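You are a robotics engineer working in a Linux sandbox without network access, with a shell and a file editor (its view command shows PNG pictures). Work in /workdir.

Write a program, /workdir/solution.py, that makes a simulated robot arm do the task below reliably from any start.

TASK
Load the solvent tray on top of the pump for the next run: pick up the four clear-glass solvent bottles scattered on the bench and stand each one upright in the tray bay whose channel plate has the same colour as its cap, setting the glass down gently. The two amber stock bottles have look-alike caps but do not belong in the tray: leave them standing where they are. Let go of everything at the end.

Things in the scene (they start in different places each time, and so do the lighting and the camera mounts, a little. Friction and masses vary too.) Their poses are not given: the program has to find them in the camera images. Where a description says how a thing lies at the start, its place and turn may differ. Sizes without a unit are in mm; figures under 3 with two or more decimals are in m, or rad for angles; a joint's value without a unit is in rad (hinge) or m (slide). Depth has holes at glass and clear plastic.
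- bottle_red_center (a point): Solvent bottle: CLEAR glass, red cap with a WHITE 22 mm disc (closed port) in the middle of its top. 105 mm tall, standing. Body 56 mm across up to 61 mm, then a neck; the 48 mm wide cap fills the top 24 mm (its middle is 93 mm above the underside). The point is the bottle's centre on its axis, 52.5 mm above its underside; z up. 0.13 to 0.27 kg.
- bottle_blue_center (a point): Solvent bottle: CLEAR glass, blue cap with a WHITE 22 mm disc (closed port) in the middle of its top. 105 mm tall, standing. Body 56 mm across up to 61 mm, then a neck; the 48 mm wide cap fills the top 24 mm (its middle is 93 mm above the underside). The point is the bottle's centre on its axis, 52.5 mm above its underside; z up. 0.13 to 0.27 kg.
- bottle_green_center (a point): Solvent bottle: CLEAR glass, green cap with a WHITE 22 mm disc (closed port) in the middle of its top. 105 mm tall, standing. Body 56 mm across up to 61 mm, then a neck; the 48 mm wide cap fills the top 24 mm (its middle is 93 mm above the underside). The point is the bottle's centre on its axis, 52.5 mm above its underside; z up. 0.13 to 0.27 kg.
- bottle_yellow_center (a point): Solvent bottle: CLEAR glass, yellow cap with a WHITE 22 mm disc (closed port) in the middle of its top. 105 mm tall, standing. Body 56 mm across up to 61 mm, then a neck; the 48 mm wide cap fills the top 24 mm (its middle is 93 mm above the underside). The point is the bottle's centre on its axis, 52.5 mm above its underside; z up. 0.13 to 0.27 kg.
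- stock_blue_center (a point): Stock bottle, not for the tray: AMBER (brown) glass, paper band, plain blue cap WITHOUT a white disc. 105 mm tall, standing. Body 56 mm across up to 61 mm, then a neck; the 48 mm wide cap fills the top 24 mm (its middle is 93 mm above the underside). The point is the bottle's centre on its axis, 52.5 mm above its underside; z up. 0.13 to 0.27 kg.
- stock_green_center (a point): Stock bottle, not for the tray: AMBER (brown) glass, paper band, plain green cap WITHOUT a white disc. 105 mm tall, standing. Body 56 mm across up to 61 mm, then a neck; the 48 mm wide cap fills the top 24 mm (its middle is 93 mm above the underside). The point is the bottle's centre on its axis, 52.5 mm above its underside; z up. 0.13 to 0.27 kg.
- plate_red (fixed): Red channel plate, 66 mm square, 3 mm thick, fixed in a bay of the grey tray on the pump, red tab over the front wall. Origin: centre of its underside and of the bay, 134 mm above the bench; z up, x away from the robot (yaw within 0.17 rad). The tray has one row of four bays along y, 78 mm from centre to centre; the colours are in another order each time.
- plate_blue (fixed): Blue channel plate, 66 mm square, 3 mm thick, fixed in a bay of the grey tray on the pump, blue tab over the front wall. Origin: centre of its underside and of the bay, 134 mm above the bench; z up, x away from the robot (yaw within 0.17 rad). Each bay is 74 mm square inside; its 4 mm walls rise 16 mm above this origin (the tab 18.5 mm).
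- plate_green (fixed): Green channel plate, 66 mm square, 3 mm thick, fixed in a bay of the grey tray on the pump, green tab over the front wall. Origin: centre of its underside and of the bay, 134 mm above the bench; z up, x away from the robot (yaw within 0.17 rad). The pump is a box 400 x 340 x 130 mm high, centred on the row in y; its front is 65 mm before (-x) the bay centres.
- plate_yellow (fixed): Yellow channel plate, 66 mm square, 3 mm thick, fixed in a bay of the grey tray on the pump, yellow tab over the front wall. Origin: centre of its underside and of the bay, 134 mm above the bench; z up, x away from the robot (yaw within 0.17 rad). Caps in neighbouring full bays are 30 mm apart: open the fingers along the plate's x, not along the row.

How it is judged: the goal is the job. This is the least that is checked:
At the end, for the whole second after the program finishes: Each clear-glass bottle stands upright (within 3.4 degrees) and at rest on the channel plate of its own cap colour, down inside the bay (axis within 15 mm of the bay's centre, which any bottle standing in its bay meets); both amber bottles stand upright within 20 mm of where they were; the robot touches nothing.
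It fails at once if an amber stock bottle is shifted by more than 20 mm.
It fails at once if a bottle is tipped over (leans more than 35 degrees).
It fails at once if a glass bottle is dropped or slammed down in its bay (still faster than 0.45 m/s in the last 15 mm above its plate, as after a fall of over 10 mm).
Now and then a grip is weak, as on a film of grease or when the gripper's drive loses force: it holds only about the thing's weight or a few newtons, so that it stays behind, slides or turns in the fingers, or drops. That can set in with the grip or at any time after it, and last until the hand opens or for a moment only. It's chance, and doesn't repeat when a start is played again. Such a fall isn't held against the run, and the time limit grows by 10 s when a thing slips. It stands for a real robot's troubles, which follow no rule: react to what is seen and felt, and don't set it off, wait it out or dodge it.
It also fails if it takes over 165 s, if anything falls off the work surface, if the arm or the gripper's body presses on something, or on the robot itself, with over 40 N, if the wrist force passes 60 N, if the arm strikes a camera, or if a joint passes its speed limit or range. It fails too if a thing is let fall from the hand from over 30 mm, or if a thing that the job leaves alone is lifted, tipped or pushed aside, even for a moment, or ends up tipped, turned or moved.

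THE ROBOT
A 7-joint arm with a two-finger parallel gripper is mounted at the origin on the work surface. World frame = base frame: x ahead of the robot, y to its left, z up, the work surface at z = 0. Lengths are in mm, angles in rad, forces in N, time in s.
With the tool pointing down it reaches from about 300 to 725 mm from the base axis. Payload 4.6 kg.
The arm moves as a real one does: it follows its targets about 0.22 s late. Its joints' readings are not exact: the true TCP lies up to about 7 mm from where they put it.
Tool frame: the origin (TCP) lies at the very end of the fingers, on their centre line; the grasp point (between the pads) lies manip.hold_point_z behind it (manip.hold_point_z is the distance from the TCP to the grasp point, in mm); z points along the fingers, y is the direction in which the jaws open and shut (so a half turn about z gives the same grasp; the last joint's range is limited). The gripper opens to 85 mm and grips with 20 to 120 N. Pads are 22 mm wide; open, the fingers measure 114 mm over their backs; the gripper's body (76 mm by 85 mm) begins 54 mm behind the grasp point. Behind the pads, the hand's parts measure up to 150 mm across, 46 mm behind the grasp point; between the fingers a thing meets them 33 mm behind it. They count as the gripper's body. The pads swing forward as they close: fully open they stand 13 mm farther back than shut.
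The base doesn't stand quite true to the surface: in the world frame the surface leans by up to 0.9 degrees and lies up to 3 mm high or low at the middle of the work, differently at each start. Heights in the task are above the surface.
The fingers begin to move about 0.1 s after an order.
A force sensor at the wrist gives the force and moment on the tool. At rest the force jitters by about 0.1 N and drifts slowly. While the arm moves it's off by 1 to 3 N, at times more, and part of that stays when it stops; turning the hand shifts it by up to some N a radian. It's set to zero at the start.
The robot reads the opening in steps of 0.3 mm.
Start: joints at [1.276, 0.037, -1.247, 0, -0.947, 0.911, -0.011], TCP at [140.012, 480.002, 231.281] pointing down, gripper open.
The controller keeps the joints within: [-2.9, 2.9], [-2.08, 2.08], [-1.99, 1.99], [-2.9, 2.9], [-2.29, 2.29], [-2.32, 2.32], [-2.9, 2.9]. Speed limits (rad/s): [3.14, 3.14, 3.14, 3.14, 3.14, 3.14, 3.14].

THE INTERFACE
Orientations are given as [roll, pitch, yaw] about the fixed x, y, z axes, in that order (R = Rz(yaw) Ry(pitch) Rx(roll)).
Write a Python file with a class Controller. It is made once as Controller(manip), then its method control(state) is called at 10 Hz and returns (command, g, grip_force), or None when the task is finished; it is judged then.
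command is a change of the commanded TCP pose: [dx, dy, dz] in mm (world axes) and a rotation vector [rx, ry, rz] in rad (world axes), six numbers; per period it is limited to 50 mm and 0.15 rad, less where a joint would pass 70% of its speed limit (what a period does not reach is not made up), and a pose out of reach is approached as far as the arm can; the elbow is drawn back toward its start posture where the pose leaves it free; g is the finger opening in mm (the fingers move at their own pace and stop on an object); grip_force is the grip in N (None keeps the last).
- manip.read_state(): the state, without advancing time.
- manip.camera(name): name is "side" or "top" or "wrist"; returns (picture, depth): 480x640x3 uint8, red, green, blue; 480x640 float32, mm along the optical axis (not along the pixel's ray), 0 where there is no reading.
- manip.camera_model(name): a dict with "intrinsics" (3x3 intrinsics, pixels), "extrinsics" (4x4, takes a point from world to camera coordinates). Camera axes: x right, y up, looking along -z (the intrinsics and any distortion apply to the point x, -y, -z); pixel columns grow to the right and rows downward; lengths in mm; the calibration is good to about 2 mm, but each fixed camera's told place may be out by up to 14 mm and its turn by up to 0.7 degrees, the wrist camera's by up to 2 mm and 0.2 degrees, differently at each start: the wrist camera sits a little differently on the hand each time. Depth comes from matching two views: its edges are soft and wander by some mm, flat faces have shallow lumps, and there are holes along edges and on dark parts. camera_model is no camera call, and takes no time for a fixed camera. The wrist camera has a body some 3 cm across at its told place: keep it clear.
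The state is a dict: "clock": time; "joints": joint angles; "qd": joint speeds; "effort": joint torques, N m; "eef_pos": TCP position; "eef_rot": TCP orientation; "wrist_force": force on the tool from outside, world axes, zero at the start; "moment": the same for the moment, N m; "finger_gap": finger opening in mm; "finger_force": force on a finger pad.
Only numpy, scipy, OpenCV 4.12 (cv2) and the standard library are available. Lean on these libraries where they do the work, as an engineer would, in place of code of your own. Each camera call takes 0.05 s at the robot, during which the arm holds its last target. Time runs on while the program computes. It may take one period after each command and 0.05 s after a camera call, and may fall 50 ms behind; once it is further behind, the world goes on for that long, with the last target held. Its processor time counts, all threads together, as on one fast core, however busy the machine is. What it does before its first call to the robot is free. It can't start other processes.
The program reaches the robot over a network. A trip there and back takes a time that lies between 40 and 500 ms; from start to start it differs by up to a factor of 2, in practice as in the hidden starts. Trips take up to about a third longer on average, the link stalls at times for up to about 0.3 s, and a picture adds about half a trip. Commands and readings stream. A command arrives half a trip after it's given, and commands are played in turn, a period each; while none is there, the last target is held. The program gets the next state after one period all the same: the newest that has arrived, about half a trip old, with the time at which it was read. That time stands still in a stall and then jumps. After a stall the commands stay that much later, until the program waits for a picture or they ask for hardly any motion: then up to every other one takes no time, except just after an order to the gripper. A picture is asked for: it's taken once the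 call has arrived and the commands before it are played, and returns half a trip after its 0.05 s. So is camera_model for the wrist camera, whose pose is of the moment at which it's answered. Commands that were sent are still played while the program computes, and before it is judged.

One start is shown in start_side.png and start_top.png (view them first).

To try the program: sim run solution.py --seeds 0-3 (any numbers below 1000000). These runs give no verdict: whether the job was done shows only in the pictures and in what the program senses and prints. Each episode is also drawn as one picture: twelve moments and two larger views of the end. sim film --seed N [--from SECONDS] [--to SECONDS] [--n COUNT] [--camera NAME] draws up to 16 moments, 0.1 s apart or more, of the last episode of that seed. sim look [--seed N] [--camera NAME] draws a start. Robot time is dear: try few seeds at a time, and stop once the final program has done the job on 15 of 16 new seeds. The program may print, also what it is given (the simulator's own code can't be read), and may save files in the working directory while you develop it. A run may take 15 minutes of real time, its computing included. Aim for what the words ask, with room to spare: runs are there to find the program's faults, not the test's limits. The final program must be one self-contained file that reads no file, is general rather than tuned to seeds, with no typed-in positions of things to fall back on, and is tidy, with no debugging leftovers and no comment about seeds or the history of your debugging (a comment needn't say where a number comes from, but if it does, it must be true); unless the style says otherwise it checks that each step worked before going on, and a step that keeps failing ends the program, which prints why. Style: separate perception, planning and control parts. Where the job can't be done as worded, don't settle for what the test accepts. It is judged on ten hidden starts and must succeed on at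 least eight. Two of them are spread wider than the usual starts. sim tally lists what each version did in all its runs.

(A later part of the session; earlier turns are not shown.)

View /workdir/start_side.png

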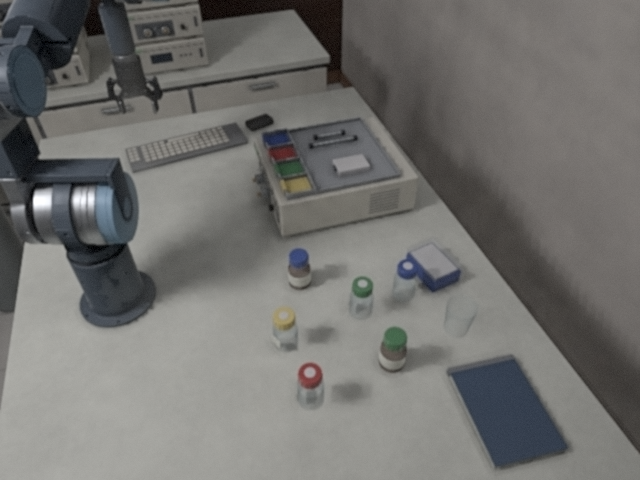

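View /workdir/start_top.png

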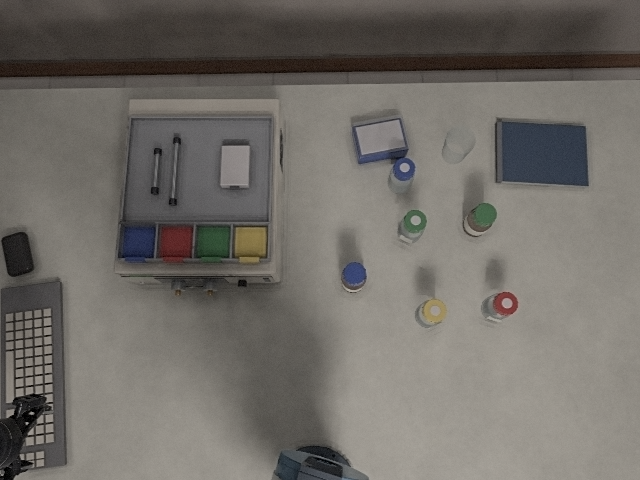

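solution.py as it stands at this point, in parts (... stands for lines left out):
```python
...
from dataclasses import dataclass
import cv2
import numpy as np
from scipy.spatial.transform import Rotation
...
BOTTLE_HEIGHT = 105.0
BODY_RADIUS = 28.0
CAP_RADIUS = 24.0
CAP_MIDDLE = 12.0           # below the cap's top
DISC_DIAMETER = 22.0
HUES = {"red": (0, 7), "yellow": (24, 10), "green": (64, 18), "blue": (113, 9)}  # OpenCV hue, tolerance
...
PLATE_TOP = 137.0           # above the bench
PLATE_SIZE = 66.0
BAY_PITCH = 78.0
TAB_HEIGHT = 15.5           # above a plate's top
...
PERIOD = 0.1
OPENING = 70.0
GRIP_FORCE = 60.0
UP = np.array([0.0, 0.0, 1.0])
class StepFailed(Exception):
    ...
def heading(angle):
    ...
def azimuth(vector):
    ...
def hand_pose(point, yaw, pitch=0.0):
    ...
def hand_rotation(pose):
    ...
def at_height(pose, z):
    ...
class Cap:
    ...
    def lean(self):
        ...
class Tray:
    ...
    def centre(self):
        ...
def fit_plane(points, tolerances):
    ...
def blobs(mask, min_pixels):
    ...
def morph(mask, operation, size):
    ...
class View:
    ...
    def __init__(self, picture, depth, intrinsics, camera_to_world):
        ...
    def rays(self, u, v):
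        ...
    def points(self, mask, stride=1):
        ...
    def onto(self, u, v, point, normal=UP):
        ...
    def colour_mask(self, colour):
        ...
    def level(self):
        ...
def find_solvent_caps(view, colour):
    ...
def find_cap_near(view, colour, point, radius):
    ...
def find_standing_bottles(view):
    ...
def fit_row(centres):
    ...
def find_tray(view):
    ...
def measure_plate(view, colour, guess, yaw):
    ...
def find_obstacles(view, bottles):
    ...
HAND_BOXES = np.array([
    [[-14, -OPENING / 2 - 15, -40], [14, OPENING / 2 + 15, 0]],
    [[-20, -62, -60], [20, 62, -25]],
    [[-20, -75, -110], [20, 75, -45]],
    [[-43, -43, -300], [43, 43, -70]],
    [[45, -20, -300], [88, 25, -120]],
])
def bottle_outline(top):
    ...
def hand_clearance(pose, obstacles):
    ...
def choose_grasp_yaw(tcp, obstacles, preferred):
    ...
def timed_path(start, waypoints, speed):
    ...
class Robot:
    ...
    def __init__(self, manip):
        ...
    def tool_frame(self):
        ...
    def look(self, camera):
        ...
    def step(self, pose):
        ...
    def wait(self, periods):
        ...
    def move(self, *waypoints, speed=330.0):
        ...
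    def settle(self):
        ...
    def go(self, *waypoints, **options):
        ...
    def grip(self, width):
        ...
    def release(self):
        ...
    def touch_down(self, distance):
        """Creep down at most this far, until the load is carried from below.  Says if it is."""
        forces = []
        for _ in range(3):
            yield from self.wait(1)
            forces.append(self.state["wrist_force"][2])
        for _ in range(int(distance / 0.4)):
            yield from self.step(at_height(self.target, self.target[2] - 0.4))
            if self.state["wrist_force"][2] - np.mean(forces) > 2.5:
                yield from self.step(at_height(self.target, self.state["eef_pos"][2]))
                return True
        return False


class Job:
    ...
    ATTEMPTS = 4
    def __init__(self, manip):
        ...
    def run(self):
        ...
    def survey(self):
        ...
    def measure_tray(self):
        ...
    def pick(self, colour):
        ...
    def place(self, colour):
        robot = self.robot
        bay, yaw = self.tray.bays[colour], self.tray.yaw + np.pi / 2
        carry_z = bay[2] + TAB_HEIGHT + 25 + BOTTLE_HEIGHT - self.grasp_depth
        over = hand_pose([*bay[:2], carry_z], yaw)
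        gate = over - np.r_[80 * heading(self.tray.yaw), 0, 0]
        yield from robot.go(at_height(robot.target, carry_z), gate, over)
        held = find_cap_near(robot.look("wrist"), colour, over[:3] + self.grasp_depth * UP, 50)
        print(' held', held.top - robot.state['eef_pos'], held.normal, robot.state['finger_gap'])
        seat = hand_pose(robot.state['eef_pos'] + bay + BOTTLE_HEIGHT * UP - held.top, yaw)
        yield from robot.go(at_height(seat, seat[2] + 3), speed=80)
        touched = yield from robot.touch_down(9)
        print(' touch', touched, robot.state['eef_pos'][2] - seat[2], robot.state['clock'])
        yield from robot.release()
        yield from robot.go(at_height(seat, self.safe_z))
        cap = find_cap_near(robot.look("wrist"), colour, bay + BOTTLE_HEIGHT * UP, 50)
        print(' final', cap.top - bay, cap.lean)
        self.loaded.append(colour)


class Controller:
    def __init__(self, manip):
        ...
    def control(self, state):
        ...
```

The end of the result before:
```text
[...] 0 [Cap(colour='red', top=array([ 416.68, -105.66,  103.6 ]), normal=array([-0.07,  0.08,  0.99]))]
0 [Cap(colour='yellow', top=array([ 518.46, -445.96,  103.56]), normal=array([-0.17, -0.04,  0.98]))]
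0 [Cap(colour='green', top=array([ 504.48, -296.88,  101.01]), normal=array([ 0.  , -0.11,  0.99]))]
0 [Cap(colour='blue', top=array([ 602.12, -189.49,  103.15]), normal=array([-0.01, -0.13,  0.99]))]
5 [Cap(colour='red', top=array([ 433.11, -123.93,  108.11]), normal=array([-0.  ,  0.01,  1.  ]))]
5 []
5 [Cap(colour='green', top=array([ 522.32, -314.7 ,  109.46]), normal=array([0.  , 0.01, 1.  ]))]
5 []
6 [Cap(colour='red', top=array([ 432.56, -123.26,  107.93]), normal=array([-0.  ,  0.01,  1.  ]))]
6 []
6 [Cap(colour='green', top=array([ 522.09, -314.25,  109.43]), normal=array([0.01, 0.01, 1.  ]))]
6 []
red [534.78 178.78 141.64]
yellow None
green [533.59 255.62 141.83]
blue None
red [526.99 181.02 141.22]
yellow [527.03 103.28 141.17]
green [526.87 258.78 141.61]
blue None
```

```bash
cd /workdir; cat solution.py rec.txt > dev.py; sim run dev.py --seeds 1-2
```

```text
seed 1: ran (75.04 s, 0.16 s of it while the program computed)
  peaks (forces smoothed over 0.04 s; joint_speed as a share of its limit): {'wrist_N': 15.3, 'joint_speed': 0.27}
  printed:
    6 {'red': array([ 416.1, -105.5,  105.1]), 'yellow': array([ 518.7, -446.5,  102.1]), 'green': array([ 503.9, -296.5,  102.5]), 'blue': array([ 602.6, -189.9,  102.6])}
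    {'blue': array([0.2, 0.1, 0.1]), 'green': array([-0.3,  1.2,  0. ]), 'red': array([-0.1, -0.7, -0.2]), 'yellow': array([ 0.2, -0.5,  0.2])} Tray(bays={'yellow': array([535.54,  99.21, 140.63]), 'red': array([534.8 , 177.21, 140.8 ]), 'green': array([534.06, 255.21, 140.97]), 'blue': array([533.32, 333.2 , 141.13])}, yaw=0.009467155463144472) 0.0001993627478102944
    blue yaw 0.1447697040318942 clear 34.932507239937806 err [-4.01 -0.45  0.67] 0.007897662572521873
     held [-0.37  2.56 30.53] [0. 0. 1.] 46.458
     held [-2.63  0.03 30.53] [-0.  0.  1.] 46.458
     touch True -1.2438748807784918 20.5167
     final [  1.22  -0.3  103.79] 0.004113718543233336
    green yaw 1.5681413885071556 clear 68.5113098666894 err [-6.57 -4.05  1.97] 0.011584929268274572
     held [-2.51  0.38 30.28] [0.   0.01 1.  ] 46.458
     held [-2.57  0.34 30.28] [0.   0.01 1.  ] 46.458
     touch True -1.053397753451378 38.3667
     final [  0.59  -1.44 103.9 ] 0.0017948390313729922
    red yaw 1.7016804632929332 clear 27.73441266723244 err [-5.46 -3.71 -0.68] 0.007976547561316607
     held [-2.56  0.1  30.13] [0.   0.01 1.  ] 46.458
     held [-2.55  0.39 30.13] [0.   0.01 1.  ] 46.458
     touch True -1.1393556842110684 53.5167
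     final [  0.57  -1.04 103.85] 0.00099929942367858
    yellow yaw 1.5392296584473426 clear 44.93361008315929 err [-7.52 -4.62  3.08] 0.01223855016935528
     held [-2.49  0.58 29.93] [0.   0.01 1.  ] 46.458
     held [-2.54  0.45 29.97] [0.   0.01 1.  ] 46.458
     touch True -0.9119057671123869 71.675
     final [  0.26  -1.66 104.03] 0.0021008462458652556
    done
    saved /workdir/d/r16659691.pkl
seed 2: ran (72.37 s, 0.07 s of it while the program computed)
  peaks (forces smoothed over 0.04 s; joint_speed as a share of its limit): {'wrist_N': 18.12, 'joint_speed': 0.48}
  printed:
    6 {'red': array([ 510. , -339.8,  104. ]), 'yellow': array([ 460.4, -200.7,  103.6]), 'green': array([652.4, -84.8, 102. ]), 'blue': array([ 568.6, -218.2,  103.5])}
    {'green': array([-0.1,  0.7,  0. ]), 'blue': array([ 0.5,  0.7, -0.1]), 'yellow': array([-0.3, -0.5,  0.1]), 'red': array([-0. , -0.9, -0. ])} Tray(bays={'red': array([553.83, 107.53, 141.55]), 'yellow': array([561.25, 185.17, 142.48]), 'blue': array([568.68, 262.81, 143.42]), 'green': array([576.1 , 340.45, 144.36])}, yaw=-0.09533176089744) -0.10967662512694498
    green yaw 2.270669884918436 clear 33.64104456050388 err [-4.92 -1.28 -0.8 ] 0.015695056077100204
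     held [-0.94 -0.61 30.7 ] [-0.01 -0.01  1.  ] 46.458
     held [-1.13  0.11 30.69] [-0.02  0.    1.  ] 46.458
     touch True 0.07659474669583233 19.5417
     final [  0.74  -2.17 104.59] 0.024583809411317326
    blue yaw 0.23350292281477503 clear 33.16574761173145 err [-5.7  -1.09 -4.05] 0.018428652478274323
     held [-0.58  0.88 30.48] [-0.01 -0.    1.  ] 46.458
     held [-1.03 -0.21 30.49] [-0.   -0.01  1.  ] 46.458
     touch True -0.31827443225429874 36.65
     final [ -0.32   0.69 104.44] 0.025383881289451987
    yellow yaw 0.18881135850869346 clear 31.160607284357347 err [-5.97 -1.57 -4.71] 0.01858886194774298
     held [-0.82  0.88 30.19] [-0.02 -0.    1.  ] 46.458
     held [-1.05 -0.41 30.2 ] [-0.   -0.01  1.  ] 46.458
     touch True -0.3188508934476886 52.8333
     final [ -0.44   0.6  104.4 ] 0.020831697619671612
    red yaw 0.01229847946914897 clear 30.03011882140685 err [-6.18 -2.11 -5.89] 0.012406683348070156
     held [-0.49  0.97 30.38] [-0.01  0.    1.  ] 46.458
     held [-1.05 -0.26 30.4 ] [-0.   -0.01  1.  ] 46.458
     touch True -0.40971294859124896 69.0417
     final [ -0.47   0.52 104.3 ] 0.019440120547862767
    done
    saved /workdir/d/r16654089.pkl
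seed 1 drawn, picture: /workdir/pics/film_3_1.png
seed 2 drawn, picture: /workdir/pics/film_3_2.png
2 run
```

View /workdir/pics/film_3_2.png

```bash
cd /workdir; cat > lg.py <<'E'
import pickle,sys,numpy as np
np.set_printoptions(precision=2,suppress=True,linewidth=170)
log,sh=pickle.load(open(sys.argv[1],'rb'))
for st,t,o in log:
    if float(sys.argv[2])<=st['clock']<=float(sys.argv[3]): print('%.2f'%st['clock'],t,st['eef_pos'],st['wrist_force'],o,'%.1f %.1f'%(st['finger_gap'],st['finger_force']), st['joints'] if len(sys.argv)>4 else '')
E
cat > sh.py <<'E'
import pickle,sys,numpy as np,cv2
log,sh=pickle.load(open(sys.argv[1],'rb'))
a,b=int(sys.argv[2]),int(sys.argv[3]); I=[]
for i,(c,t,d,im) in list(enumerate(sh))[a:b]:
    im=im[...,::-1].copy(); cv2.putText(im,f'{i} {c} {t:.1f}',(5,25),0,.8,(0,255,255),2); I.append(im)
while len(I)%3: I.append(I[0]*0)
cv2.imwrite('m.png',np.vstack([np.hstack(I[i:i+3]) for i in range(0,len(I),3)]))
E
python3 lg.py d/r16659691.pkl 8 23; python3 sh.py d/r16659691.pkl 1 7
```

View /workdir/m.png

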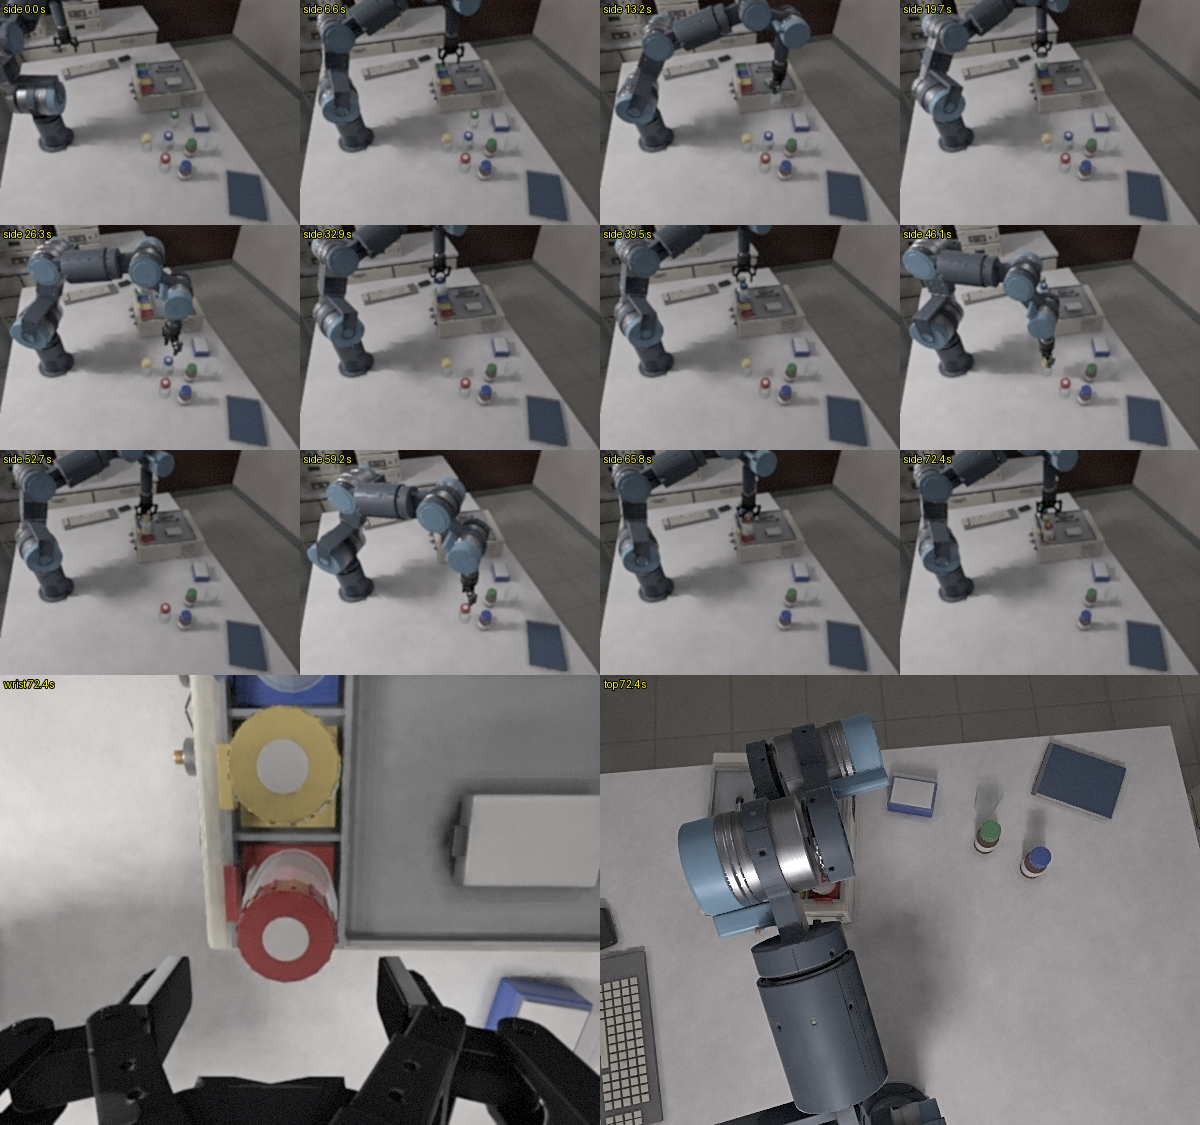

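```text
8.03 [ 623.31 -206.87  189.47    0.14    0.  ] [ 620.55 -198.73  271.41] [-3.7  -0.02 -0.1 ] 70.0 70.0 0.0 
8.14 [ 623.31 -206.87  172.74    0.14    0.  ] [ 622.65 -203.76  260.77] [-3.24 -0.36  1.18] 70.0 70.0 0.0 
8.24 [ 623.31 -206.87  163.13    0.14    0.  ] [ 623.96 -205.82  244.42] [-3.58  0.    0.03] 70.0 70.0 0.0 
8.34 [ 623.31 -206.87  161.47    0.14    0.  ] [ 624.14 -206.55  225.45] [-3.31 -0.85 -0.02] 70.0 70.0 0.0 
8.44 [ 623.31 -206.87  161.47    0.14    0.  ] [ 624.25 -206.86  205.89] [-3.54 -0.14 -0.32] 70.0 70.0 0.0 
8.54 [ 623.31 -206.87  161.47    0.14    0.  ] [ 624.07 -206.9   187.88] [-3.56  0.37 -0.96] 70.0 70.0 0.0 
8.64 [ 623.31 -206.87  161.47    0.14    0.  ] [ 623.76 -206.82  174.41] [-3.61 -0.13 -0.55] 70.0 70.0 0.0 
8.74 [ 623.31 -206.87  161.47    0.14    0.  ] [ 623.54 -206.78  167.16] [-3.24 -0.48 -0.64] 70.0 70.0 0.0 
8.84 [ 623.31 -206.87  161.47    0.14    0.  ] [ 623.59 -206.81  164.14] [-3.18 -0.45  0.11] 70.0 70.0 0.0 
8.94 [ 623.31 -206.87  161.47    0.14    0.  ] [ 623.6  -206.83  162.9 ] [-3.58 -0.32  0.08] 70.0 70.0 0.0 
9.04 [ 622.81 -206.92  157.19    0.14    0.  ] [ 623.56 -206.84  162.38] [-3.34 -0.27 -0.04] 70.0 70.0 0.0 
9.43 [ 621.56 -207.06  146.48    0.14    0.  ] [ 623.3  -206.74  161.97] [-3.12 -0.11  0.11] 70.0 70.0 0.0 
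9.53 [ 620.18 -207.22  134.69    0.14    0.  ] [ 623.25 -206.72  161.81] [-3.42 -0.27  0.1 ] 70.0 70.0 0.0 
9.63 [ 619.37 -207.31  125.33    0.14    0.  ] [ 623.52 -206.84  161.46] [-3.09 -0.13  0.29] 70.0 70.0 0.0 
9.73 [ 619.3  -207.31  114.91    0.14    0.  ] [ 623.24 -206.92  158.09] [-2.98 -0.26  0.68] 70.0 70.0 0.0 
9.83 [ 619.3  -207.31  100.58    0.14    0.  ] [ 622.34 -206.98  150.99] [-2.91 -0.35  0.6 ] 70.0 70.0 0.0 
9.93 [ 619.3  -207.31   86.66    0.14    0.  ] [ 621.17 -207.05  141.62] [-2.9   0.01 -0.07] 70.0 70.0 0.0 
10.03 [ 619.3  -207.31   77.89    0.14    0.  ] [ 620.24 -207.13  132.76] [-3.08 -0.34  0.11] 70.0 70.0 0.0 
10.13 [ 619.3  -207.31   76.44    0.14    0.  ] [ 619.44 -207.09  121.96] [-3.06 -0.31  0.61] 70.0 70.0 0.0 
10.22 [ 619.3  -207.31   76.44    0.14    0.  ] [ 619.46 -207.18  111.03] [-2.94 -0.38  0.82] 70.0 70.0 0.0 
10.33 [ 619.3  -207.31   76.44    0.14    0.  ] [ 619.42 -207.17   97.  ] [-2.69 -0.71 -0.26] 70.0 70.0 0.0 
10.43 [ 619.3  -207.31   76.44    0.14    0.  ] [ 619.22 -207.05   87.28] [-3.29 -0.25 -0.13] 70.0 70.0 0.0 
10.53 [ 619.3  -207.31   76.44    0.14    0.  ] [ 619.2  -207.05   80.93] [-3.13 -0.45 -0.58] 70.0 70.0 0.0 
10.63 [ 619.3  -207.31   76.44    0.14    0.  ] [ 619.38 -207.12   78.59] [-3.13 -0.21 -0.43] 70.0 70.0 0.0 
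10.73 [ 619.3  -207.31   76.44    0.14    0.  ] [ 619.67 -207.21   77.69] [-3.3  -0.29  0.03] 70.0 70.0 0.0 
10.83 [ 619.3  -207.31   76.44    0.14    0.  ] [ 619.98 -207.33   77.33] [-3.21 -0.3  -0.06] 70.0 70.0 0.0 
10.93 [ 619.3  -207.31   76.44    0.14    0.  ] [ 619.8  -207.26   77.  ] [-3.32 -0.33  0.17] 0.0 70.0 0.0 
11.03 [ 619.3  -207.31   76.44    0.14    0.  ] [ 619.46 -207.14   76.68] [-3.22 -0.13  0.24] 0.0 70.0 0.0 
11.13 [ 619.3  -207.31   76.44    0.14    0.  ] [ 619.22 -207.06   76.41] [-3.23 -0.11  0.29] 0.0 70.0 0.0 
11.23 [ 619.3  -207.31   76.44    0.14    0.  ] [ 619.01 -206.99   76.19] [-3.26 -0.32 -0.07] 0.0 65.4 0.0 
11.33 [ 619.3  -207.31   76.44    0.14    0.  ] [ 619.11 -207.05   76.32] [-3.4   0.62  0.29] 0.0 50.7 0.0 
11.43 [ 619.3  -207.31   76.44    0.14    0.  ] [ 619.52 -207.18   76.76] [-2.89  0.52  3.35] 0.0 46.5 62.1 
11.53 [ 619.3  -207.31   76.44    0.14    0.  ] [ 619.49 -207.17   76.76] [-2.43 -0.14  2.76] 0.0 46.5 62.2 
11.63 [ 619.3  -207.31   80.3     0.14    0.  ] [ 619.49 -207.18   76.77] [-2.45 -0.08  3.04] 0.0 46.5 62.1 
11.73 [ 619.3  -207.31   85.92    0.14    0.  ] [ 619.47 -207.17   76.76] [-2.43 -0.27  2.88] 0.0 46.5 62.2 
11.83 [ 619.3  -207.31   86.44    0.14    0.  ] [ 619.47 -207.17   76.77] [-2.39 -0.28  3.13] 0.0 46.5 62.2 
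11.93 [ 619.3  -207.31   86.44    0.14    0.  ] [ 619.3  -207.11   76.82] [-3.14 -0.28 -2.35] 0.0 46.5 61.7 
12.03 [ 619.3  -207.31   86.44    0.14    0.  ] [ 619.15 -207.06   78.08] [-2.81 -0.38 -2.59] 0.0 46.5 61.7 
12.13 [ 619.3  -207.31   86.44    0.14    0.  ] [ 619.11 -207.06   81.52] [-3.38 -0.17 -2.57] 0.0 46.5 61.7 
12.23 [ 619.3  -207.31   86.44    0.14    0.  ] [ 619.41 -207.16   84.37] [-3.46  0.06 -2.13] 0.0 46.5 61.7 
12.33 [ 619.3  -207.31   90.9     0.14    0.  ] [ 619.41 -207.15   85.65] [-3.18 -0.49 -2.31] 0.0 46.5 61.7 
12.73 [ 619.3  -207.31  103.81    0.14    0.  ] [ 619.32 -207.13   86.61] [-3.4  -0.25 -2.21] 0.0 46.5 61.7 
12.83 [ 619.3  -207.31  123.81    0.14    0.  ] [ 619.33 -207.13   86.66] [-3.43 -0.24 -2.41] 0.0 46.5 61.7 
12.93 [ 619.3  -207.31  148.8     0.14    0.  ] [ 619.36 -207.15   87.12] [-3.16 -0.04 -2.54] 0.0 46.5 61.7 
13.03 [ 619.3  -207.31  176.15    0.14    0.  ] [ 619.2  -207.08   90.3 ] [-3.48 -0.13 -2.69] 0.0 46.5 61.7 
13.13 [ 619.3  -207.31  202.97    0.14    0.  ] [ 619.2  -207.09   99.1 ] [-3.09  0.46 -2.49] 0.0 46.5 61.7 
13.23 [ 619.3  -207.31  226.45    0.14    0.  ] [ 619.48 -207.17  114.41] [-2.13 -0.21 -2.97] 0.0 46.5 61.7 
13.33 [ 618.97 -206.22  244.11    0.15    0.  ] [ 619.87 -207.31  135.15] [-2.61  0.1  -3.05] 0.0 46.5 61.7 
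13.43 [ 617.53 -201.56  254.09    0.16    0.  ] [ 620.19 -207.43  159.45] [-3.89 -0.44 -2.9 ] 0.0 46.5 61.7 
13.53 [ 614.99 -193.3   255.93    0.18    0.  ] [ 620.48 -207.52  185.62] [-3.58 -0.04 -2.41] 0.0 46.5 61.7 
13.63 [ 611.38 -181.54  255.93    0.21    0.  ] [ 619.88 -207.32  209.8 ] [-3.14 -0.65 -2.38] 0.0 46.5 61.7 
13.73 [ 606.74 -166.45  255.93    0.25    0.  ] [ 619.43 -206.66  230.02] [-3.08 -0.49 -1.81] 0.0 46.5 61.7 
13.83 [ 601.14 -148.24  255.93    0.3     0.  ] [ 618.37 -203.59  243.79] [-2.66 -0.99 -2.3 ] 0.0 46.5 61.8 
13.93 [ 594.65 -127.15  255.93    0.36    0.  ] [ 617.   -197.45  251.01] [-3.01 -0.63 -1.74] 0.0 46.5 61.7 
14.03 [ 587.37 -103.48  255.93    0.42    0.  ] [ 613.35 -187.49  254.5 ] [-3.   -0.97 -2.25] 0.0 46.5 61.7 
14.13 [579.39 -77.54 255.93   0.49   0.  ] [ 609.55 -174.51  255.6 ] [-2.82 -0.87 -2.32] 0.0 46.5 61.7 
14.23 [570.83 -49.68 255.93   0.56   0.  ] [ 604.72 -158.44  256.16] [-3.24 -1.3  -0.92] 0.0 46.5 61.7 
14.33 [561.79 -20.3  255.93   0.64   0.  ] [ 599.06 -139.45  256.48] [-3.14 -1.13 -1.93] 0.0 46.5 61.7 
14.43 [552.41  10.22 255.93   0.72   0.  ] [ 592.54 -117.72  256.63] [-2.61 -0.29 -2.52] 0.0 46.5 61.7 
14.53 [542.81  41.45 255.93   0.81   0.  ] [585.27 -93.52 256.72] [-2.87 -0.27 -2.9 ] 0.0 46.5 61.7 
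14.62 [533.11  72.97 255.93   0.89   0.  ] [578.01 -69.43 256.76] [-1.72 -0.24 -1.91] 0.0 46.5 61.7 
14.73 [523.47 104.34 255.93   0.97   0.  ] [568.81 -39.06 256.76] [-2.74 -0.69 -2.31] 0.0 46.5 61.7 
14.83 [513.99 135.15 255.93   1.06   0.  ] [559.85  -9.6  256.75] [-1.6  -0.93 -2.25] 0.0 46.5 61.7 
14.93 [504.82 164.97 255.93   1.13   0.  ] [550.55  20.85 256.72] [-1.61 -1.17 -2.69] 0.0 46.5 61.7 
15.03 [496.09 193.39 255.93   1.21   0.  ] [541.05  51.83 256.67] [-0.82 -2.11 -2.17] 0.0 46.5 61.7 
15.13 [487.9  220.02 255.93   1.28   0.  ] [531.47  82.92 256.63] [-1.2  -1.16 -2.5 ] 0.0 46.5 61.7 
15.23 [480.37 244.5  255.93   1.35   0.  ] [521.94 113.73 256.58] [-1.43 -0.22 -2.9 ] 0.0 46.5 61.7 
15.32 [473.6  266.51 255.93   1.4    0.  ] [513.36 141.36 256.55] [-0.33 -0.54 -3.42] 0.0 46.5 61.7 
15.43 [467.69 285.73 255.93   1.46   0.  ] [503.35 172.76 256.47] [-1.13 -0.87 -0.92] 0.0 46.5 61.7 
15.53 [462.72 301.9  255.93   1.5    0.  ] [494.36 200.11 256.03] [-0.62  0.56 -2.32] 0.0 46.5 61.7 
15.63 [458.75 314.81 255.93   1.53   0.  ] [486.33 225.74 256.04] [-0.57 -0.09 -2.73] 0.0 46.5 61.7 
15.73 [455.84 324.28 255.93   1.56   0.  ] [478.93 249.18 256.04] [ 0.07  1.2  -3.43] 0.0 46.5 61.7 
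15.83 [455.36 330.19 255.93   1.57   0.  ] [472.3  270.1  256.04] [ 0.51  0.07 -2.69] 0.0 46.5 61.7 
15.93 [463.61 332.52 255.93   1.58   0.  ] [466.54 288.21 256.03] [ 0.58  0.83 -1.86] 0.0 46.5 61.7 
16.03 [479.11 332.69 255.93   1.58   0.  ] [461.86 303.32 256.08] [-0.1   0.42 -2.55] 0.0 46.5 61.7 
16.13 [497.76 332.87 255.93   1.58   0.  ] [458.62 315.23 256.16] [-0.52  0.62 -2.89] 0.0 46.5 61.7 
16.23 [515.43 333.03 255.93   1.58   0.  ] [457.67 323.58 256.24] [-0.18  1.28 -2.61] 0.0 46.5 61.7 
16.33 [528.21 333.15 255.93   1.58   0.  ] [461.98 328.73 256.39] [-0.02  0.73 -2.05] 0.0 46.5 61.7 
16.43 [533.3  333.2  255.93   1.58   0.  ] [472.16 331.76 256.51] [ 0.02  1.   -2.28] 0.0 46.5 61.7 
16.52 [533.32 333.2  255.93   1.58   0.  ] [485.47 333.05 256.56] [-0.15  0.5  -3.17] 0.0 46.5 61.7 
16.63 [533.32 333.2  255.93   1.58   0.  ] [502.85 333.77 256.49] [ 0.93  0.73 -2.62] 0.0 46.5 61.7 
16.73 [533.32 333.2  255.93   1.58   0.  ] [516.76 333.96 256.24] [ 1.36  1.23 -2.44] 0.0 46.5 61.7 
16.83 [533.32 333.2  255.93   1.58   0.  ] [525.81 333.88 255.97] [ 1.44  0.93 -3.24] 0.0 46.5 61.7 
16.93 [533.32 333.2  255.93   1.58   0.  ] [530.07 333.67 256.02] [ 1.11  0.64 -2.3 ] 0.0 46.5 61.7 
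17.03 [533.32 333.2  255.93   1.58   0.  ] [531.89 333.58 256.19] [ 0.87  0.47 -2.35] 0.0 46.5 61.7 
17.13 [533.44 333.2  254.25   1.58   0.  ] [532.68 333.54 256.3 ] [ 0.4   0.66 -2.28] 0.0 46.5 61.7 
17.52 [533.77 333.2  249.52   1.58   0.  ] [533.39 333.47 256.35] [ 0.7   0.64 -2.48] 0.0 46.5 61.7 
17.62 [534.26 333.19 242.57   1.58   0.  ] [533.42 333.46 256.35] [ 0.5   0.79 -2.48] 0.0 46.5 61.7 
17.72 [534.82 333.18 234.68   1.58   0.  ] [533.47 333.46 256.36] [ 0.72  0.81 -2.28] 0.0 46.5 61.7 
17.82 [535.34 333.18 227.24   1.58   0.  ] [533.41 333.35 254.82] [ 0.52  0.7  -2.53] 0.0 46.5 61.7 
17.92 [535.74 333.17 221.62   1.58   0.  ] [533.81 333.45 251.11] [ 1.07  0.89 -2.17] 0.0 46.5 61.7 
18.02 [535.93 333.17 218.81   1.58   0.  ] [534.4  333.56 245.75] [ 0.61  0.78 -2.07] 0.0 46.5 61.7 
18.12 [535.95 333.17 218.6    1.58   0.  ] [535.   333.65 239.11] [ 1.21  0.59 -2.03] 0.0 46.5 61.7 
18.22 [535.95 333.17 218.6    1.58   0.  ] [535.28 333.5  232.11] [ 0.99  0.64 -1.89] 0.0 46.5 61.7 
18.32 [535.95 333.17 218.6    1.58   0.  ] [535.57 333.42 226.15] [ 0.98  0.97 -2.75] 0.0 46.5 61.7 
18.41 [535.95 333.17 218.6    1.58   0.  ] [535.78 333.39 222.44] [ 1.04  0.29 -2.58] 0.0 46.5 61.7 
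18.51 [535.95 333.17 218.6    1.58   0.  ] [535.92 333.39 220.39] [ 0.48  0.59 -2.36] 0.0 46.5 61.7 
18.62 [535.95 333.17 218.6    1.58   0.  ] [536.03 333.4  219.54] [ 0.96  0.9  -2.46] 0.0 46.5 61.7 
18.72 [535.95 333.17 218.6    1.58   0.  ] [536.06 333.41 219.21] [ 0.77  0.68 -2.3 ] 0.0 46.5 61.7 
18.82 [535.95 333.17 218.6    1.58   0.  ] [536.06 333.41 219.05] [ 0.61  0.54 -2.37] 0.0 46.5 61.7 
18.92 [535.95 333.17 218.2    1.58   0.  ] [536.05 333.4  218.98] [ 0.64  0.46 -2.33] 0.0 46.5 61.7 
19.01 [535.95 333.17 217.8    1.58   0.  ] [536.04 333.39 218.94] [ 0.7   0.49 -2.19] 0.0 46.5 61.7 
19.12 [535.95 333.17 217.4    1.58   0.  ] [536.04 333.39 218.94] [ 0.56  0.67 -2.44] 0.0 46.5 61.7 
19.22 [535.95 333.17 217.     1.58   0.  ] [536.04 333.39 218.89] [ 0.8   0.38 -2.32] 0.0 46.5 61.7 
19.32 [535.95 333.17 216.6    1.58   0.  ] [536.03 333.39 218.62] [ 0.98  0.5  -2.33] 0.0 46.5 61.7 
19.42 [535.95 333.17 216.2    1.58   0.  ] [536.01 333.38 218.24] [ 0.82  0.55 -2.42] 0.0 46.5 61.7 
19.52 [535.95 333.17 215.8    1.58   0.  ] [536.01 333.37 217.88] [ 0.72  0.46 -2.27] 0.0 46.5 61.7 
19.62 [535.95 333.17 215.4    1.58   0.  ] [536.02 333.38 217.54] [ 0.57  0.64 -2.32] 0.0 46.5 61.7 
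19.72 [535.95 333.17 215.     1.58   0.  ] [536.02 333.38 217.16] [ 0.45  0.65 -2.17] 0.0 46.5 61.7 
19.82 [535.95 333.17 214.6    1.58   0.  ] [536.01 333.38 216.76] [ 0.69  0.55 -2.29] 0.0 46.5 61.7 
19.92 [535.95 333.17 214.2    1.58   0.  ] [536.02 333.38 216.37] [ 0.66  0.51 -2.18] 0.0 46.5 61.7 
20.02 [535.95 333.17 213.8    1.58   0.  ] [536.01 333.38 215.98] [ 0.6   0.65 -2.31] 0.0 46.5 61.7 
20.11 [535.95 333.17 213.4    1.58   0.  ] [536.04 333.34 215.6 ] [ 0.65  0.67 -2.33] 0.0 46.5 61.7 
20.22 [535.95 333.17 213.     1.58   0.  ] [536.05 333.33 215.18] [ 0.56  0.9  -2.23] 0.0 46.5 61.7 
20.32 [535.95 333.17 212.6    1.58   0.  ] [536.05 333.34 214.78] [ 0.58  0.66 -2.42] 0.0 46.5 61.7 
20.42 [535.95 333.17 214.39   1.58   0.  ] [536.05 333.33 214.39] [0.92 0.28 0.75] 0.0 46.5 62.1 
20.52 [535.95 333.17 214.39   1.58   0.  ] [536.16 333.37 214.35] [ 0.03 -0.14  4.13] 70.0 46.5 62.4 
20.62 [535.95 333.17 214.39   1.58   0.  ] [536.28 333.43 214.31] [-0.42 -0.88  8.92] 70.0 46.5 62.8 
20.71 [535.95 333.17 214.39   1.58   0.  ] [536.31 333.44 214.31] [ 0.02 -0.62  9.06] 70.0 46.5 62.9 
20.82 [535.95 333.17 214.39   1.58   0.  ] [536.28 333.42 214.25] [1.18 0.67 0.41] 70.0 49.9 0.0 
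20.92 [535.95 333.17 218.79   1.58   0.  ] [536.23 333.4  214.24] [ 0.59  0.62 -0.09] 70.0 64.3 0.0 
21.02 [535.95 333.17 230.7    1.58   0.  ] [536.12 333.33 214.41] [0.65 0.4  0.11] 70.0 70.0 0.0 
21.12 [535.95 333.17 246.75   1.58   0.  ] [536.11 333.31 214.53] [ 0.75  0.52 -0.04] 70.0 70.0 0.0 
21.22 [535.95 333.17 262.33   1.58   0.  ] [536.06 333.29 214.93] [ 0.69  0.56 -0.1 ] 70.0 70.0 0.0 
21.32 [535.95 333.17 273.     1.58   0.  ] [535.89 333.2  217.68] [ 0.34  0.36 -0.57] 70.0 70.0 0.0 
21.42 [535.95 333.17 275.88   1.58   0.  ] [535.57 332.99 225.14] [ 0.75  0.8  -0.3 ] 70.0 70.0 0.0 
21.51 [535.95 333.17 275.88   1.58   0.  ] [535.77 333.12 236.11] [ 0.31  0.6  -1.22] 70.0 70.0 0.0 
21.62 [535.95 333.17 275.88   1.58   0.  ] [536.08 333.31 251.05] [ 0.16  0.32 -0.01] 70.0 70.0 0.0 
21.71 [535.95 333.17 275.88   1.58   0.  ] [536.2  333.36 262.23] [0.48 0.62 1.15] 70.0 70.0 0.0 
21.82 [535.95 333.17 275.88   1.58   0.  ] [536.24 333.4  270.41] [0.91 0.79 0.75] 70.0 70.0 0.0 
21.92 [535.95 333.17 275.88   1.58   0.  ] [536.1  333.32 273.67] [0.4  0.65 0.22] 70.0 70.0 0.0 
22.02 [535.95 333.17 275.88   1.58   0.  ] [535.99 333.26 274.98] [ 0.52  0.71 -0.32] 70.0 70.0 0.0 
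22.12 [535.92 331.49 275.88   1.58   0.  ] [535.98 333.24 275.57] [ 0.75  0.8  -0.25] 70.0 70.0 0.0 
22.50 [535.83 326.46 275.88   1.58   0.  ] [536.18 333.36 276.04] [ 0.58  0.69 -0.06] 70.0 70.0 0.0 
22.59 [535.69 318.13 275.88   1.58   0.  ] [536.19 333.37 276.06] [0.68 0.67 0.07] 70.0 70.0 0.0 
22.70 [535.49 306.6  275.88   1.58   0.  ] [536.13 333.3  276.29] [0.54 0.47 0.01] 70.0 70.0 0.0 
22.80 [535.23 291.99 275.88   1.58   0.  ] [536.01 332.1  276.44] [ 0.46  1.08 -0.03] 70.0 70.0 0.0 
22.90 [534.92 274.43 275.88   1.58   0.  ] [536.09 328.68 276.36] [1.1  1.09 0.24] 70.0 70.0 0.0 
23.00 [534.57 254.13 275.88   1.58   0.  ] [535.9  322.49 276.26] [0.87 1.19 0.4 ] 70.0 70.0 0.0
```

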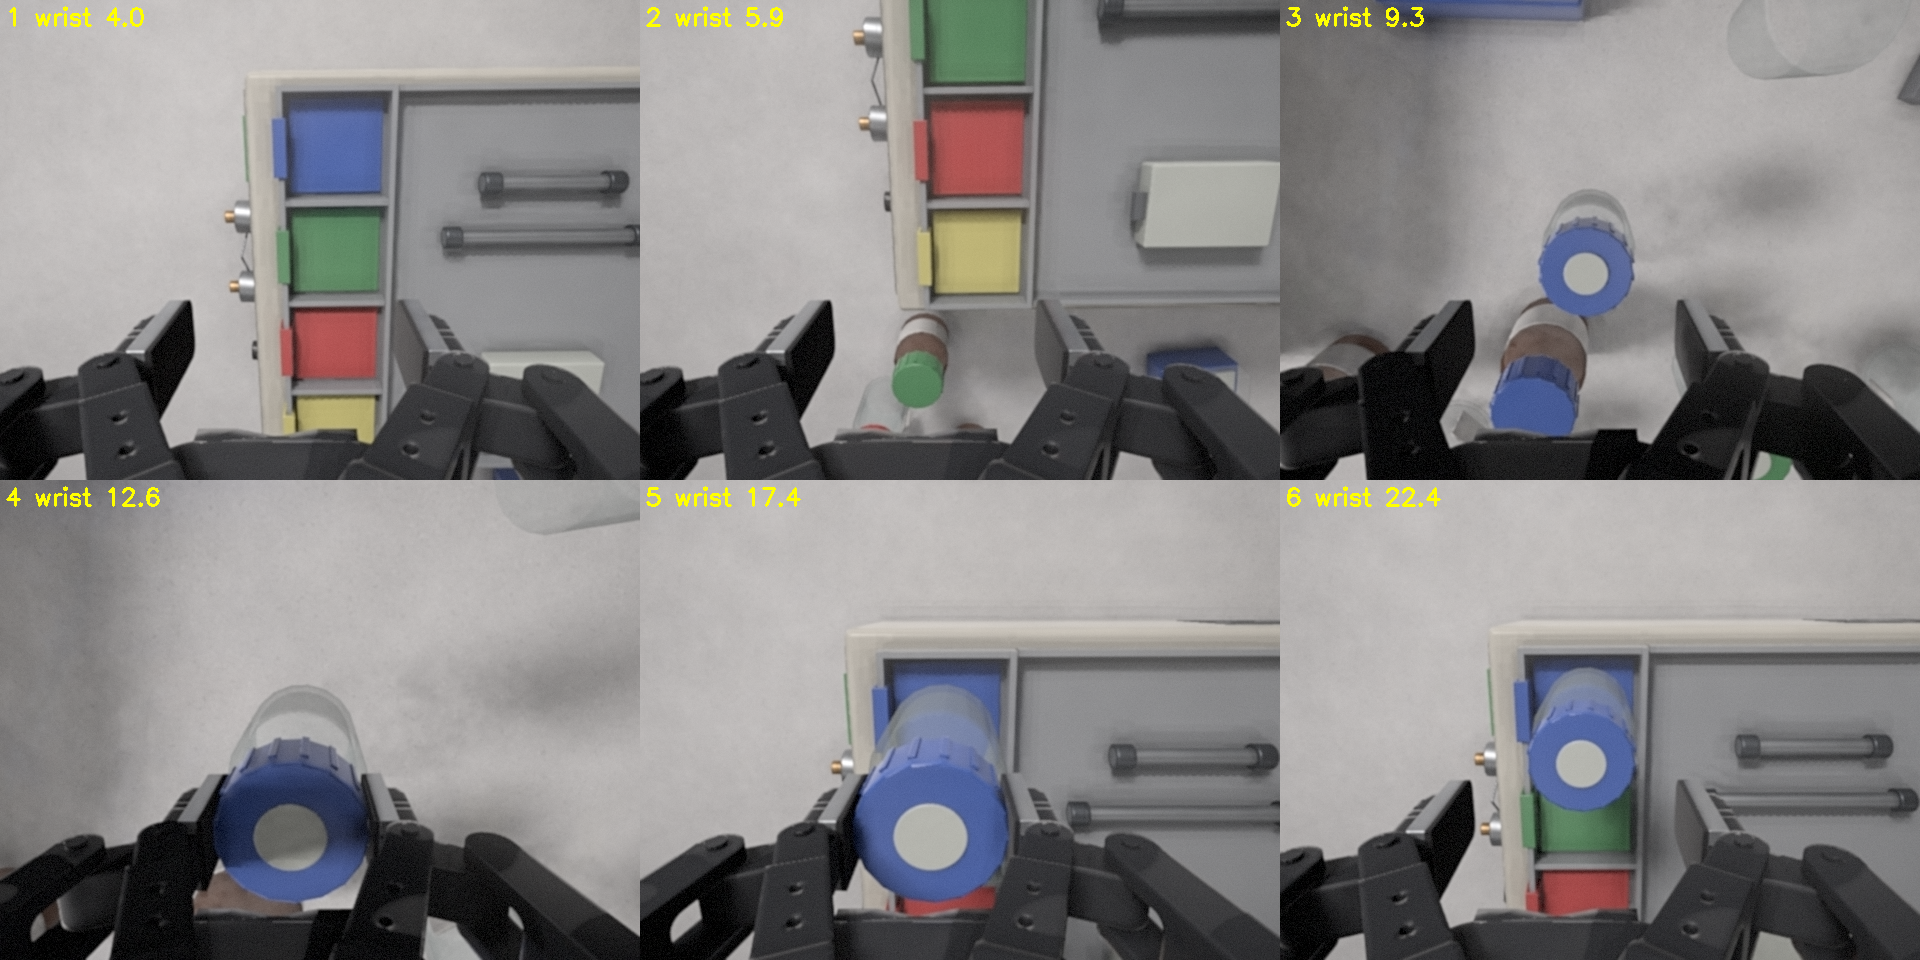

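```bash
cd /workdir; sed -i 's/int(distance \/ 0.4)/int(distance \/ 0.25)/; s/self.target\[2\] - 0.4/self.target[2] - 0.25/; s/seat\[2\] + 3)/seat[2] + 1.5)/' solution.py; cat solution.py rec.txt > dev.py; sim run dev.py --seeds 3-10 | grep -v "^    [6{]" | cut -c1-170
```

```text
seed 3: ran (14.13 s, 0.05 s of it while the program computed)
  peaks (forces smoothed over 0.04 s; joint_speed as a share of its limit): {'wrist_N': 9.77, 'joint_speed': 0.23}
  printed:
    yellow yaw 0.12008822272923375 clear 36.29731739636041 err [-3.44 -3.58  1.71] 0.027014560867790197
     held [-0.39  1.13 20.87] [-0.03 -0.    1.  ] 46.458
    Stopped: the bottle slipped out of the fingers
    saved /workdir/d/r16726898.pkl
seed 4: ran (71.18 s, 0.14 s of it while the program computed)
  peaks (forces smoothed over 0.04 s; joint_speed as a share of its limit): {'wrist_N': 17.2, 'joint_speed': 0.32}
  printed:
    blue yaw 1.2580096889178307 clear 36.576607645648316 err [-1.49 -6.19  1.22] 0.007853554282068955
     held [-1.17  0.67 30.25] [0.   0.01 1.  ] 46.724999999999994
     held [-1.29  0.04 30.21] [-0.    0.01  1.  ] 46.458
     touch True -0.8130208127703895 19.9833
     final [  0.94  -1.42 104.06] 0.005032477334743613
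    red yaw 1.6232483427756983 clear 54.3561965546429 err [-1.72 -5.79  4.34] 0.01164879329750588
     held [-1.18  0.2  30.47] [0.   0.01 1.  ] 46.458
     held [-1.24  0.22 30.49] [-0.    0.01  1.  ] 46.458
     touch True -0.7899535157712592 37.5917
     final [  0.42  -1.79 104.06] 0.003476147298737864
    green yaw 1.6516869885093306 clear inf err [-2.6  -8.43  2.54] 0.009876013075003335
     held [-1.29  0.34 30.25] [0.   0.01 1.  ] 46.724999999999994
     held [-1.25  0.42 30.23] [0.   0.01 1.  ] 46.458
     touch True -0.7711168531484418 54.3917
     final [  0.4   -1.74 104.09] 0.00532507413497356
    yellow yaw 1.9648512015799895 clear 30.957704527145182 err [-3.49 -3.96  1.28] 0.0036300914895811406
     held [-1.36 -0.01 30.26] [-0.    0.01  1.  ] 46.724999999999994
     held [-1.24  0.38 30.27] [-0.    0.01  1.  ] 46.458
     touch True -0.8791752012902805 67.8833
     final [  0.53  -0.89 104.12] 0.005046164447050485
    done
    saved /workdir/d/r16788784.pkl
seed 5: ran (78.39 s, 0.13 s of it while the program computed)
  peaks (forces smoothed over 0.04 s; joint_speed as a share of its limit): {'wrist_N': 17.24, 'joint_speed': 0.26}
  printed:
    yellow yaw 1.854570746178895 clear 35.796903260311005 err [-1.42 -3.56 -4.35] 0.013250073089515386
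     held [-0.89  0.01 29.65] [-0.01 -0.01  1.  ] 46.458
     held [-0.87  0.18 29.66] [-0.01 -0.    1.  ] 46.458
     touch True -0.9381321374118272 22.9833
     final [  0.45  -1.83 104.04] 0.021335952627382374
    blue yaw 1.6890142972210815 clear 26.51008146675205 err [-3.55 -0.81  0.16] 0.015812375563919696
     held [-0.88 -0.   29.78] [-0.01 -0.01  1.  ] 46.458
     held [-0.89 -0.01 29.8 ] [-0.01 -0.01  1.  ] 46.458
     touch True -1.4731047284516876 39.9583
     final [  0.84  -0.75 103.87] 0.02069373805780992
    red yaw 1.6884152328541302 clear 58.85035749894907 err [-2.29 -6.35 -6.12] 0.011485517910416078
     held [-0.85  0.24 29.65] [-0.01 -0.01  1.  ] 46.458
     held [-0.91  0.19 29.59] [-0.01 -0.01  1.  ] 46.458
     touch True -1.5138598162796768 56.4583
     final [  0.62  -1.21 103.67] 0.016172346808882868
    green yaw 1.5398947529362514 clear 57.78302075334677 err [-0.14 -8.14 -8.96] 0.007387351888654148
     held [-0.78  0.43 29.86] [-0.01 -0.    1.  ] 46.458
     held [-0.87  0.24 29.86] [-0.01 -0.    1.  ] 46.458
     touch True -1.4568329187648033 75.0833
     final [  0.2  -1.6 103.6] 0.01962028638309538
    done
    saved /workdir/d/r16797148.pkl
seed 6: ran (72.23 s, 0.15 s of it while the program computed)
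  peaks (forces smoothed over 0.04 s; joint_speed as a share of its limit): {'wrist_N': 15.67, 'joint_speed': 0.27}
  printed:
    yellow yaw 1.569595812246327 clear 38.193933995453385 err [-9.1  -2.32 -2.03] 0.006418603142203494
     held [-0.65  0.39 30.37] [0. 0. 1.] 46.458
     held [-0.64  0.34 30.34] [0. 0. 1.] 46.458
     touch True -0.446697826492624 19.4917
     final [  0.46  -1.4  104.32] 0.006935828233526653
    red yaw 1.525126578289877 clear inf err [-8.22 -1.79 -0.76] 0.005208191345796482
     held [-0.64  0.44 30.44] [-0.  0.  1.] 46.458
     held [-0.63  0.37 30.41] [-0.  0.  1.] 46.458
     touch True -0.5763627867623313 35.3167
     final [  0.71  -1.52 104.27] 0.005801444016613544
    blue yaw 1.2516349365049664 clear 18.760667111081304 err [-10.69  -2.31  -0.07] 0.008836428973063993
     held [-0.59  0.41 30.7 ] [-0.  0.  1.] 46.458
     held [-0.64  0.18 30.69] [-0.  0.  1.] 46.458
     touch True -0.6087477768187171 52.4417
     final [  0.76  -1.66 104.24] 0.004687267040287004
    green yaw 0.08943030219549447 clear 19.618420016087263 err [-8.67 -1.64 -0.11] 0.004426241080715821
     held [-0.49  0.44 30.42] [-0.  0.  1.] 46.458
     held [-0.71 -0.42 30.45] [-0. -0.  1.] 46.458
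     touch True -0.5077876138238082 68.9083
     final [  0.87  -0.1  104.44] 0.004788176928558645
    done
    saved /workdir/d/r16788478.pkl
seed 7: ran (15.52 s)
  peaks (forces smoothed over 0.04 s; joint_speed as a share of its limit): {'wrist_N': 17.64, 'joint_speed': 0.23}
  printed:
    green yaw 1.0919266518294375 clear 32.71420079830937 err [-10.06   0.56  -8.07] 0.019495044654815805
     held [-1.43  1.3  21.28] [-0.01 -0.01  1.  ] 47.79299999999999
    Stopped: the bottle slipped out of the fingers
    saved /workdir/d/r16759842.pkl
seed 8: ran (71.21 s, 0.12 s of it while the program computed)
  peaks (forces smoothed over 0.04 s; joint_speed as a share of its limit): {'wrist_N': 18.14, 'joint_speed': 0.27}
  printed:
    red yaw 1.6645264930655532 clear 73.63356612604326 err [-4.29 -3.62  0.13] 0.011345529941364474
     held [-2.03  0.09 29.9 ] [-0.01  0.01  1.  ] 46.458
     held [-2.01  0.09 29.87] [-0.01  0.01  1.  ] 46.458
     touch True -1.0467509075895975 19.6167
     final [  0.74  -1.23 104.08] 0.012575781957415754
    blue yaw -0.7439577797198019 clear 23.452494756362498 err [-1.89 -3.9   2.12] 0.011093364374982593
     held [ 0.8   1.83 29.86] [-0.01  0.01  1.  ] 46.458
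     held [-1.96 -0.73 29.85] [-0.   -0.01  1.  ] 46.458
     touch True -1.2529537546931522 37.775
     final [  0.39   1.75 103.82] 0.012558455752634156
    green yaw 1.568402850494983 clear 22.946629012425237 err [-4.25 -4.22  1.43] 0.009527288382055287
     held [-1.99  0.46 29.79] [-0.01  0.01  1.  ] 46.458
     held [-2.    0.28 29.78] [-0.01  0.01  1.  ] 46.458
     touch True -1.1627882903314628 54.4
     final [  0.65  -1.37 103.88] 0.01443285932226514
    yellow yaw 1.6232879028025864 clear 44.01882922835245 err [-3.94 -1.48 -0.45] 0.013092276328817598
     held [-2.04  0.12 29.87] [-0.01  0.    1.  ] 46.458
     held [-2.    0.05 29.93] [-0.  0.  1.] 47.25899999999999
     touch True -1.176036267309513 67.9417
     final [  0.11  -0.01 103.84] 0.012638348770175417
    done
    saved /workdir/d/r16848370.pkl
seed 9: ran (70.22 s, 0.05 s of it while the program computed)
  peaks (forces smoothed over 0.04 s; joint_speed as a share of its limit): {'wrist_N': 16.48, 'joint_speed': 0.24}
  printed:
    yellow yaw 1.5761761103668177 clear 37.81269824186147 err [-4.1  -6.45  2.4 ] 0.0066616920200748934
     held [-0.45  0.11 30.16] [-0.    0.01  1.  ] 46.458
     held [-0.43  0.04 30.13] [-0.    0.01  1.  ] 46.458
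     touch True -1.1208392196709838 20.175
     final [  0.28  -1.51 103.78] 0.007625383826144357
    red yaw 1.485780363614304 clear 42.51350807434382 err [-3.93 -5.78  4.66] 0.005798572217604335
     held [-0.44 -0.05 30.69] [-0.    0.01  1.  ] 46.458
     held [-0.45 -0.34 23.97] [-0.    0.02  1.  ] 46.190999999999995
     touch True -0.9739512090040705 38.475
     final [  0.42  -2.18 103.9 ] 0.006059761847392422
    blue yaw 1.560477407260491 clear 53.266788213025656 err [-4.7  -4.81  0.85] 0.007511986410720178
     held [-0.47 -0.1  30.13] [-0.    0.01  1.  ] 46.458
     held [-0.49 -0.15 30.12] [-0.    0.01  1.  ] 46.458
     touch True -1.2261005727512497 52.9333
     final [  0.58  -0.77 103.89] 0.005115089669468334
    green yaw 1.4695585092210368 clear 69.45047405967922 err [-5.46 -3.23  3.93] 0.0066918599273059895
     held [-0.49 -0.16 30.28] [-0.  0.  1.] 46.458
     held [-0.49 -0.21 30.27] [-0.  0.  1.] 46.458
     touch True -1.0047144897198734 67.0
     final [  0.73  -0.52 104.14] 0.004090924071293476
    done
    saved /workdir/d/r16870746.pkl
seed 10: ran (75.48 s, 0.06 s of it while the program computed)
  peaks (forces smoothed over 0.04 s; joint_speed as a share of its limit): {'wrist_N': 18.01, 'joint_speed': 0.26}
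  printed:
    blue yaw 1.5088334776515167 clear 46.525590632423764 err [-3.54 -2.83 -0.47] 0.0001237140701374942
     held [-2.45  0.18 30.55] [0. 0. 1.] 46.458
     held [-2.44  0.31 30.61] [0. 0. 1.] 46.724999999999994
     touch True -0.6402046383713298 22.5083
     final [  0.23  -0.49 104.23] 0.01049090268766233
    yellow yaw 1.4618563914164553 clear 55.790599033430794 err [-4.18 -1.72  1.18] 0.008313435625994424
     held [-2.45  0.36 30.24] [-0. -0.  1.] 46.724999999999994
     held [-2.49  0.31 30.22] [-0. -0.  1.] 46.458
     touch True -0.8008101603510909 38.0167
     final [  0.54  -0.75 104.26] 0.010484589094113119
    red yaw -0.23107397383770603 clear 34.824864092378526 err [-1.44  2.4  -1.63] 0.007692878924888773
     held [ 0.3   2.36 30.62] [-0. -0.  1.] 46.458
     held [-2.46  0.05 30.64] [ 0. -0.  1.] 46.458
     touch True -0.9664518579534729 54.7917
     final [  0.14  -0.54 104.05] 0.007840426713758602
    green yaw 1.4232073655874347 clear 45.17481592486219 err [-3.96 -4.46  0.26] 0.005114376061163098
     held [-2.32  0.79 30.35] [0. 0. 1.] 46.458
     held [-2.37  0.67 30.35] [0. 0. 1.] 46.724999999999994
     touch True -0.8258680086295556 72.1417
     final [  0.25  -0.41 104.05] 0.009269712767063456
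    done
    saved /workdir/d/r16875418.pkl
seed 3 drawn, picture: /workdir/pics/film_11_3.png
seed 4 drawn, picture: /workdir/pics/film_11_4.png
seed 5 drawn, picture: /workdir/pics/film_11_5.png
seed 6 drawn, picture: /workdir/pics/film_11_6.png
seed 7 drawn, picture: /workdir/pics/film_11_7.png
seed 8 drawn, picture: /workdir/pics/film_11_8.png
seed 9 drawn, picture: /workdir/pics/film_11_9.png
seed 10 drawn, picture: /workdir/pics/film_11_10.png
8 run
```

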